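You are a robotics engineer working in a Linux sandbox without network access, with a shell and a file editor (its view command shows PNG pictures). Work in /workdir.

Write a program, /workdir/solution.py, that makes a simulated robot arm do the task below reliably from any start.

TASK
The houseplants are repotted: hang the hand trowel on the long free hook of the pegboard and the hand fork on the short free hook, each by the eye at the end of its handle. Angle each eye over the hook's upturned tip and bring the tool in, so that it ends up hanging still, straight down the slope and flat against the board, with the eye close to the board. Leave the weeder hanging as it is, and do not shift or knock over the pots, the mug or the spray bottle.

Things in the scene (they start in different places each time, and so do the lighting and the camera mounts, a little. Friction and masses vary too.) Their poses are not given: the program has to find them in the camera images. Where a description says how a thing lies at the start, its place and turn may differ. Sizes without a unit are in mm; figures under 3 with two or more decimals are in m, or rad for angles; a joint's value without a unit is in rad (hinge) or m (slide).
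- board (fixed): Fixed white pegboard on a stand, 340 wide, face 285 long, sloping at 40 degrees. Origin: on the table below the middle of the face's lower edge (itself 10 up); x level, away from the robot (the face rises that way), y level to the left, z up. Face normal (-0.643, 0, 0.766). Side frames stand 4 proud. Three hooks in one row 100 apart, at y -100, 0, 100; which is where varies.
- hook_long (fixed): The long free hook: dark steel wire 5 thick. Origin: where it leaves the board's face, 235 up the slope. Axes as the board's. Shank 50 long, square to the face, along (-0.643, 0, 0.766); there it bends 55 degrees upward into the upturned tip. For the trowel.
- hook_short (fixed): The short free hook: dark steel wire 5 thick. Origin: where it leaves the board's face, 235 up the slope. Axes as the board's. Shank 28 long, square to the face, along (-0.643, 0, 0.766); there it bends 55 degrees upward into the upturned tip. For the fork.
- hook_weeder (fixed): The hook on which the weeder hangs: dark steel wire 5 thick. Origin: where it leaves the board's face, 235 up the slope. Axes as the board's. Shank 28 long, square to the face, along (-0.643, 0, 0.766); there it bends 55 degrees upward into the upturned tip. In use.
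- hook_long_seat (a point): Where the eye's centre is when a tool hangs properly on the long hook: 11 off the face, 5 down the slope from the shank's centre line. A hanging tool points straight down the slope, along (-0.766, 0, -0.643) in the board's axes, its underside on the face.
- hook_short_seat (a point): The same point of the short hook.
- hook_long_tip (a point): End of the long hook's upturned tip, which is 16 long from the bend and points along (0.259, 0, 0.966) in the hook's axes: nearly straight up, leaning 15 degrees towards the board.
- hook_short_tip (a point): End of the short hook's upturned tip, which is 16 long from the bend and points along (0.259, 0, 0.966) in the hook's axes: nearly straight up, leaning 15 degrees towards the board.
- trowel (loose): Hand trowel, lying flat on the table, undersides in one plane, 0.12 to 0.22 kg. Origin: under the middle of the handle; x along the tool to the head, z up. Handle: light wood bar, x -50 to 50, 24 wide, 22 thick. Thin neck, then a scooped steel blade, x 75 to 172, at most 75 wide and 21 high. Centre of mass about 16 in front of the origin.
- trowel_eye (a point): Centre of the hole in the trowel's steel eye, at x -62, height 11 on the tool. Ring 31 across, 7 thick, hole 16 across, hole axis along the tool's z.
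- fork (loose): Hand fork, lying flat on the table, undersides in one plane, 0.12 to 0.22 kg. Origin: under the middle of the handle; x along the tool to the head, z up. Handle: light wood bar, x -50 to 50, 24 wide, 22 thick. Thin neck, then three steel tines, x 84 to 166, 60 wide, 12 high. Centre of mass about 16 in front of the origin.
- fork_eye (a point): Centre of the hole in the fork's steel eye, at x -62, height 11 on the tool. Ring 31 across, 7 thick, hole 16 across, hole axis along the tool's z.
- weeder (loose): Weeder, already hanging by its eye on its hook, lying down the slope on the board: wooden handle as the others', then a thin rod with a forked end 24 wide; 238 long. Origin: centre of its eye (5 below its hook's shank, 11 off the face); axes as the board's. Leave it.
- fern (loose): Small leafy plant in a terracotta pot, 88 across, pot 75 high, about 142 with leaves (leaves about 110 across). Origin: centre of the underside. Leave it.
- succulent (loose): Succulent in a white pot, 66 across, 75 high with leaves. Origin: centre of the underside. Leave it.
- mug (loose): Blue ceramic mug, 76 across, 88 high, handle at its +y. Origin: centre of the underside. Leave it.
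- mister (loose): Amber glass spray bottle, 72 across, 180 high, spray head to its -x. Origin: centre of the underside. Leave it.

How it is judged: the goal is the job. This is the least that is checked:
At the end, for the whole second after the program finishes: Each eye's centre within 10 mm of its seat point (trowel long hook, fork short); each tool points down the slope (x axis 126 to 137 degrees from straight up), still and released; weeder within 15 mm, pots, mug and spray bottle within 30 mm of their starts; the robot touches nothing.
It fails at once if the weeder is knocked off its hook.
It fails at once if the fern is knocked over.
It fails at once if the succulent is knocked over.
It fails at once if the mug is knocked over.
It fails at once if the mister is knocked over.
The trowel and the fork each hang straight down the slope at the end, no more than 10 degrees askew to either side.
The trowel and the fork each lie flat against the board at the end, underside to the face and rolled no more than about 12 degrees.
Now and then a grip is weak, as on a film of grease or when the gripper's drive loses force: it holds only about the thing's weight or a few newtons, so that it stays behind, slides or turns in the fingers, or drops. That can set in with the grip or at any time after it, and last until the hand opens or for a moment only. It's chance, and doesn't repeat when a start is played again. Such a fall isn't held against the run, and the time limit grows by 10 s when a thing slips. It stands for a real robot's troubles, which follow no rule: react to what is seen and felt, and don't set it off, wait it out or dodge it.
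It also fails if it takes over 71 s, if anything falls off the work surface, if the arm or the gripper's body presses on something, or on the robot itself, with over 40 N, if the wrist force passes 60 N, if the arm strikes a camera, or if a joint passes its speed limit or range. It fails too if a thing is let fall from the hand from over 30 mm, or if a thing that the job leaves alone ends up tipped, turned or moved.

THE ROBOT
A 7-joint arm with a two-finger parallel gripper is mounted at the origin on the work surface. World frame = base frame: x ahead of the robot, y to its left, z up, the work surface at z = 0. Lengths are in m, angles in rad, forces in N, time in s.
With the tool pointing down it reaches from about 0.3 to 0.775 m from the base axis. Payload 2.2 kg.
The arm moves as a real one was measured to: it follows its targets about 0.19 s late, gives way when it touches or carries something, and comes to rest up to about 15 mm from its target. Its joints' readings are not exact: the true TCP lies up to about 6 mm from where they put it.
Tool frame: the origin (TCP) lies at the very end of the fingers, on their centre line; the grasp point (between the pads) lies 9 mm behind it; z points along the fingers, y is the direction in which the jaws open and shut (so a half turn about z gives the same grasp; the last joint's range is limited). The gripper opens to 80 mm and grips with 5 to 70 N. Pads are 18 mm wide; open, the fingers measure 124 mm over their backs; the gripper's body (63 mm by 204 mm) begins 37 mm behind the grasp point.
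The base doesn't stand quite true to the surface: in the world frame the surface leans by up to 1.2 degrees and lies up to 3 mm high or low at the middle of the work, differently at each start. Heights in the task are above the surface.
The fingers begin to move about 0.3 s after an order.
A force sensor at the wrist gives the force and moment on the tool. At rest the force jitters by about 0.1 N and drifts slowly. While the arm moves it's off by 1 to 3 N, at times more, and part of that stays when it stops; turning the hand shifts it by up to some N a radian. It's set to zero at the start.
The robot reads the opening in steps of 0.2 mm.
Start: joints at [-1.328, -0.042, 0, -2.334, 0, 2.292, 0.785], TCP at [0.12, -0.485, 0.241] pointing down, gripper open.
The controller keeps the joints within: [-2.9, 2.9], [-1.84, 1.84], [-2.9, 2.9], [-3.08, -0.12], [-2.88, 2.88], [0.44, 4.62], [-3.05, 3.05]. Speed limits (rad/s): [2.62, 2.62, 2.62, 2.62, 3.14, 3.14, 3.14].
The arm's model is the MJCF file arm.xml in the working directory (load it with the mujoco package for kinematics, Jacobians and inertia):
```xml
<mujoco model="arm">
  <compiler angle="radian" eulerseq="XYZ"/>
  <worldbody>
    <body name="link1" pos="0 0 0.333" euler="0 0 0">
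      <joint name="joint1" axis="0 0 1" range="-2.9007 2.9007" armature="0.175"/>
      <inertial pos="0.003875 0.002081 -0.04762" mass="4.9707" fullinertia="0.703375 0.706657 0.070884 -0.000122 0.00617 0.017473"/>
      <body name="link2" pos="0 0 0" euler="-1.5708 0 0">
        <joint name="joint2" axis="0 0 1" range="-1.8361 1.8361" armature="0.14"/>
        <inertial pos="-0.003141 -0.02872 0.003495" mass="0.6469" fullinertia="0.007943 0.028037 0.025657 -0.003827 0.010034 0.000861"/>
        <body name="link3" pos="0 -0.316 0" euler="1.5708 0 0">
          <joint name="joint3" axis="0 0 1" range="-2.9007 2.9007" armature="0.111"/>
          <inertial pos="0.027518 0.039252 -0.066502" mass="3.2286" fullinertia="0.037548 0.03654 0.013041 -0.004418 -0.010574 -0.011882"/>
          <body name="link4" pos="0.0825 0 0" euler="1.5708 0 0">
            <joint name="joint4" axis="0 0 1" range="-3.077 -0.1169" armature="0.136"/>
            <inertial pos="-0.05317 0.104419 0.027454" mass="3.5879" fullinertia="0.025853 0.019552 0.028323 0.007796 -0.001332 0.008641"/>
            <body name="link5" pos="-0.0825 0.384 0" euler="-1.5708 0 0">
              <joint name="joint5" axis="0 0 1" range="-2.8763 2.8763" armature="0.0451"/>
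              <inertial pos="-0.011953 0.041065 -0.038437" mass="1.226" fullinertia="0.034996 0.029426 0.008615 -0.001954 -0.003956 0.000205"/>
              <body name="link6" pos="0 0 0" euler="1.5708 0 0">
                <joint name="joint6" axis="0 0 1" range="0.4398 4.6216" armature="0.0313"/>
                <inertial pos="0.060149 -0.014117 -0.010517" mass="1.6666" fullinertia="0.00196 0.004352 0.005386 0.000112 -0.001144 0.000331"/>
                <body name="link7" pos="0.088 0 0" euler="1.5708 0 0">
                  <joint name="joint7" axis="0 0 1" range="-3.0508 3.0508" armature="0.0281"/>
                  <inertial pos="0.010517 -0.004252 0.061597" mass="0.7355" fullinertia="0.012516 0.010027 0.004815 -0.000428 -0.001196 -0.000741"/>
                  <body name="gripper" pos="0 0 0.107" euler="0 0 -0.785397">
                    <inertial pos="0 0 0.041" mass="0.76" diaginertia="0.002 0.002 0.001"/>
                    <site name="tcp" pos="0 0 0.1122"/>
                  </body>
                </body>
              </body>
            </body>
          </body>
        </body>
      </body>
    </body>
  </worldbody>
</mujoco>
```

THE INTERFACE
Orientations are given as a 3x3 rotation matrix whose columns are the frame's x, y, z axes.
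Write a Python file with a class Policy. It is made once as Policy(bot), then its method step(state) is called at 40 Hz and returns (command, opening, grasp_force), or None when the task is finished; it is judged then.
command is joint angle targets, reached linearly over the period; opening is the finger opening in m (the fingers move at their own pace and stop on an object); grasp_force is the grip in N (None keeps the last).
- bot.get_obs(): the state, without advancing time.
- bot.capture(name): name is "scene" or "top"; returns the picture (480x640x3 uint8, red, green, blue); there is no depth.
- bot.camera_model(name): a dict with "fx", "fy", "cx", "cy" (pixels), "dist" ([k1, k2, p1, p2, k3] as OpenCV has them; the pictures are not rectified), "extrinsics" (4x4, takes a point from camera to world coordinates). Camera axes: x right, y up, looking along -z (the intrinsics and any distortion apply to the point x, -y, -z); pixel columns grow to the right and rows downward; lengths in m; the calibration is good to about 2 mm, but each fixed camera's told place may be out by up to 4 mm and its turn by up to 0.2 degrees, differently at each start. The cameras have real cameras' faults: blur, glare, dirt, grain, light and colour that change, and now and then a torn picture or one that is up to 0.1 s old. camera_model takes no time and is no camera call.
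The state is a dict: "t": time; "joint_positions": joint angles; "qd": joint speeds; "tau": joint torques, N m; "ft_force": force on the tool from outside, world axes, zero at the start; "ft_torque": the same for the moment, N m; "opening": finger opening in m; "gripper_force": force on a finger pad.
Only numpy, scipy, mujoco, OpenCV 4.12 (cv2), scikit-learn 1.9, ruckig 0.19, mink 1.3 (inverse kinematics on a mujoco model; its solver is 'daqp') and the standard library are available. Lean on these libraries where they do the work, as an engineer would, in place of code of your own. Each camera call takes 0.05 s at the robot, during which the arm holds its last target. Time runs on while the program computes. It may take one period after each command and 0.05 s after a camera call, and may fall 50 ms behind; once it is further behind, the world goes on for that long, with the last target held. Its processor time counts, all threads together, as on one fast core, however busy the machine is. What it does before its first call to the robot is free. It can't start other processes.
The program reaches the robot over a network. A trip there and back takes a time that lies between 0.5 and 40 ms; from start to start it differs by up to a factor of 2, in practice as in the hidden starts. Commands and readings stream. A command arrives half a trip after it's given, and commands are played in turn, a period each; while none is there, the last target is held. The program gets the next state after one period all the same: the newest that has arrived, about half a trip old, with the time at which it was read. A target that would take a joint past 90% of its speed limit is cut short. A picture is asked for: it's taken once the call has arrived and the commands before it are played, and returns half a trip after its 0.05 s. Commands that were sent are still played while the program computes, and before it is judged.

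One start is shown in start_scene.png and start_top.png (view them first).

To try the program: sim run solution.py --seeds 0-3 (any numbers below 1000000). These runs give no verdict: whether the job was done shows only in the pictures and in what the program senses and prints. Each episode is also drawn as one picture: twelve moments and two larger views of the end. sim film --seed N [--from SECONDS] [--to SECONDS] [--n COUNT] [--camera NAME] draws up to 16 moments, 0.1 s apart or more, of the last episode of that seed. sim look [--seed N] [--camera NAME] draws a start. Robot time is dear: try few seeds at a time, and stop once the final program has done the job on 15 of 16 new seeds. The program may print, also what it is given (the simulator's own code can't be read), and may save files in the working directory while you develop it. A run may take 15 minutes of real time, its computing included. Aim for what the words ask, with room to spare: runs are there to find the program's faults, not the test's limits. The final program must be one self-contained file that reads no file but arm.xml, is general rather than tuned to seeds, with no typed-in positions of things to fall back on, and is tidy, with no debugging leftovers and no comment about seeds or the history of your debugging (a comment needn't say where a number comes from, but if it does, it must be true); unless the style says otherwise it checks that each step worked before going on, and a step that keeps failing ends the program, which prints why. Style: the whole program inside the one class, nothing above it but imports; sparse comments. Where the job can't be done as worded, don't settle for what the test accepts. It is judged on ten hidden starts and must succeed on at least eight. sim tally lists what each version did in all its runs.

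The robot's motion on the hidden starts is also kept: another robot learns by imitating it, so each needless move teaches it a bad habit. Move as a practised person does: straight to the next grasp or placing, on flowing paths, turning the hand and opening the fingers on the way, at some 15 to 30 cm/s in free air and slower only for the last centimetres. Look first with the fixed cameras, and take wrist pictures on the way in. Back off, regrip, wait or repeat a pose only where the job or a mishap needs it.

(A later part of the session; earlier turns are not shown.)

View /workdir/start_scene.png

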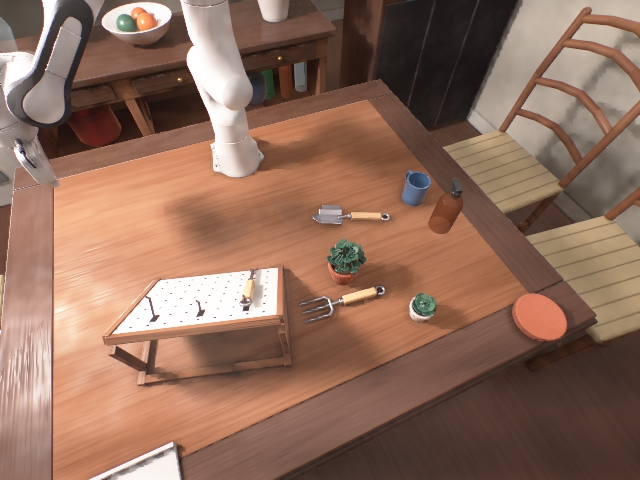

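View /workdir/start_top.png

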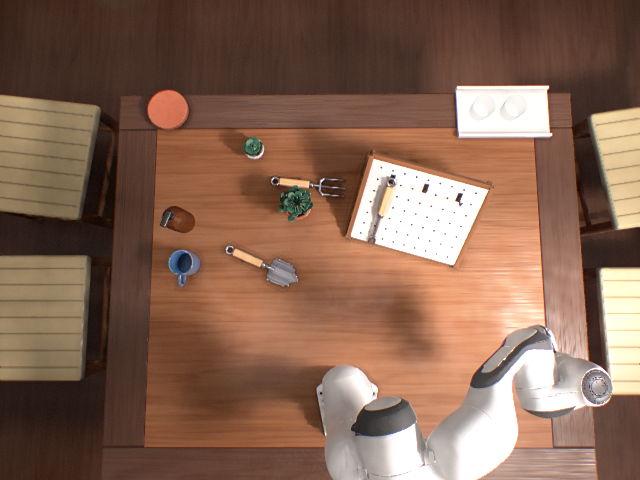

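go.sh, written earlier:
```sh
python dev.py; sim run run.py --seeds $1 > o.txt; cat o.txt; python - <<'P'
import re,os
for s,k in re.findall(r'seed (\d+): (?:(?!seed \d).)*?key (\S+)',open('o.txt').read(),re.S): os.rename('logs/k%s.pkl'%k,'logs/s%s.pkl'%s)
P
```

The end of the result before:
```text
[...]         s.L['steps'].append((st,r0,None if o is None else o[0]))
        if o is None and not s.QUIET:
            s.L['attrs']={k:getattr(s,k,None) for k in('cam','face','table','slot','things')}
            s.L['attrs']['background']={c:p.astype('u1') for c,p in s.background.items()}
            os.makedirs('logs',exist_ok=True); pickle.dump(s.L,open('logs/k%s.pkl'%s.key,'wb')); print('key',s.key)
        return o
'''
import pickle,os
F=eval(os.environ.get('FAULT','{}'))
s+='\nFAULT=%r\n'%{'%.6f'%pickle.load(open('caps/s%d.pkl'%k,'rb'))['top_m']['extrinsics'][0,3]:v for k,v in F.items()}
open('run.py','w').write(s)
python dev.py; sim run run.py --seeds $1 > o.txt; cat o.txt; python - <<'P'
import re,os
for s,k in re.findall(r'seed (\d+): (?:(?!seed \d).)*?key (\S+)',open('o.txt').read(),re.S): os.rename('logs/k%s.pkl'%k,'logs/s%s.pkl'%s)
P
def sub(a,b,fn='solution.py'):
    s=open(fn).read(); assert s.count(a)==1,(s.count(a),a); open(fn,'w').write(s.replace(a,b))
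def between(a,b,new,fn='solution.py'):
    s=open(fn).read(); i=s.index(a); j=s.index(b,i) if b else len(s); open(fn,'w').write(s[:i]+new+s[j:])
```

```bash
cd /workdir && export OMP_NUM_THREADS=1 && cp solution.py solution_dev.py && FAULT="{25:('drop','0.022<abs(e[1])<0.05 and abs(e[0])<0.08 and e[2]<0.16'),26:('turn','np.hypot(e[0],e[1])<0.15 and e[2]>0.05',0.8,0.0005),29:('drop','n==\"fork\" and 0.02<abs(e[1])<0.04 and abs(e[0])<0.08 and e[2]<0.16')}" bash go.sh 25,26,29
```

```text
seed 25: ran (31.56 s, 1.66 s of it while the program computed)
  peaks (forces smoothed over 0.04 s; joint_speed as a share of its limit): {'wrist_N': 10.2, 'joint_speed': 0.33}
  printed:
    0.00 grasp fork 0.016 0.0 0.0 0.0 0.203 0.203 0.022
    5.75 touch [-0.6  0.8  0.2]
    6.53 closed 23.634 59.96
    INJECT 10.0 [-0.05323145 -0.04517391  0.08636217]
    10.81 seen fork 0.216 [ -0.4  14.9 -14.2] [-13.1  -9.2  46.8] [ -0.9 -21.3   4.5]
    11.9 s: the tool slipped from the fingers
    14.34 hung trowel 0.085 [ 4.1 -1.8 12.1] [ 0.  -0.5 11.1]
    14.34 hung fork 0.324 [ 5.4 -2.8 11.2] [ 0.   0.3 -3.5]
    14.34 grasp trowel 0.016 0.0 0.0 0.0 0.32 0.32 0.022
    19.85 touch [-0.9  0.8  1.5]
    20.62 closed 23.634 59.865
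    20.77 regrip
    22.05 closed 23.634 59.896
    26.01 seen trowel 0.347 [-3.6  4.2 -2.5] [-22.1   0.6  72. ] [ -0.  -22.3   0.3]
    28.28 blocked [-5.1  4.6  6.8]
    28.59 seen trowel 0.339 [-4.6 -6.3 -5.3] [3.2 7.5 9.3] [-0.3 -0.1 -0.3]
    30.09 hung fork 0.36 [9.6 2.9 7.9] [ 0.   0.5 -3.2]
    30.09 hung trowel 0.334 [ 5.2 -1.1 12.3] [ 0.  -0.1  3.7]
    Both tools are hanging.
    key 0.355339
seed 26: ran (31.37 s, 1.48 s of it while the program computed)
  peaks (forces smoothed over 0.04 s; joint_speed as a share of its limit): {'wrist_N': 8.04, 'joint_speed': 0.46}
  printed:
    0.00 grasp fork -0.012 0.0 0.0 0.0 0.933 0.933 0.027
    6.83 touch [-1.1  0.7 -0.7]
    7.62 closed 23.634 59.499
    INJECT 10.525 [-0.03555095 -0.14553189  0.0896936 ]
    11.73 seen fork 0.236 [-6.9 14.6 -4.4] [-18.   -8.8  54.9] [  0.1 -20.3  -0.4]
    12.7 s: the tool slipped from the fingers
    15.82 hung trowel 0.012 [ 5.  -2.9 10.3] [-0.  -0.   0.1]
    15.82 hung fork 0.377 [ 3.4 -0.9 11.1] [ 0.   0.4 -4. ]
    15.82 grasp trowel 0.044 12.0 0.0 0.0 1.631 1.645 0.026
    20.60 touch [-0.5  1.2 -1.9]
    21.40 closed 23.868 58.841
    25.18 seen trowel 0.373 [-8.3  6.6 -3.6] [-16.3  -2.4  73.3] [  0.  -21.8  -1.1]
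    28.34 seen trowel 0.313 [-1.5  1.1 -0.1] [ 4.4 -0.9 12.4] [-0.1  2.2 -2.4]
    29.87 hung fork 0.37 [ 3.9 -0.8 10.8] [ 0.   0.3 -5. ]
    29.87 hung trowel 0.356 [ 3.8 -0.1 11.9] [-0.  -0.3 -0.9]
    Both tools are hanging.
    key 0.366529
seed 29: ran (43.96 s, 2.06 s of it while the program computed)
  peaks (forces smoothed over 0.04 s; joint_speed as a share of its limit): {'wrist_N': 15.93, 'joint_speed': 0.57}
  printed:
    0.00 grasp trowel 0.016 0.0 0.0 0.0 0.0 0.0 0.051
    5.55 touch [-0.8  1.3  2.7]
    6.33 closed 23.634 59.778
    10.02 seen trowel 0.294 [-0.2  5.4 -2.7] [-23.5  -6.1  69.7] [ -0.1 -21.1   0.2]
    12.77 seen trowel 0.289 [-3.2 -4.4 -1.7] [ 3.4  3.8 11.4] [-0.3  1.   0.1]
    12.79 grasp fork -0.04 0.0 0.0 0.0 4.56 5.56 0.028
    18.06 touch [-1.2  0.1  2.6]
    18.83 closed 23.634 59.928
    22.33 closed 23.634 59.973
    INJECT 25.7583 [-0.03814357 -0.03638727  0.07742206]
    26.50 seen fork 0.05 [-8.  -2.6 -1.9] [-26.7   8.7  51.7] [  1.4 -20.2  -7.2]
    27.2 s: the tool slipped from the fingers
    30.61 hung fork 0.018 [ 4.9  0.8 11.4] [-0.   0.1  0.8]
    30.61 grasp fork -0.012 0.0 -0.008 0.0 1.6 1.6 0.1
    34.36 touch [-0.4 -0.5  0.2]
    35.38 closed 23.634 59.31
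    38.02 seen fork 0.249 [ 1.3  2.8 -4.9] [-27.2  -2.5  45.9] [ -0.1 -21.4   0.6]
    40.83 seen fork 0.292 [-2.5  0.5  2.4] [ 3.   0.8 15.6] [-0.2  0.3  0.7]
    42.33 hung trowel 0.333 [6.7 4.9 9.1] [ 0.   0.1 -1.8]
    42.33 hung fork 0.281 [ 4.   0.5 12.2] [-0.   0.6 -0.3]
    Both tools are hanging.
    key 0.356742
seed 25 drawn, picture: /workdir/pics/film_64_25.png
seed 26 drawn, picture: /workdir/pics/film_64_26.png
seed 29 drawn, picture: /workdir/pics/film_64_29.png
3 run
```

View /workdir/pics/film_64_29.png

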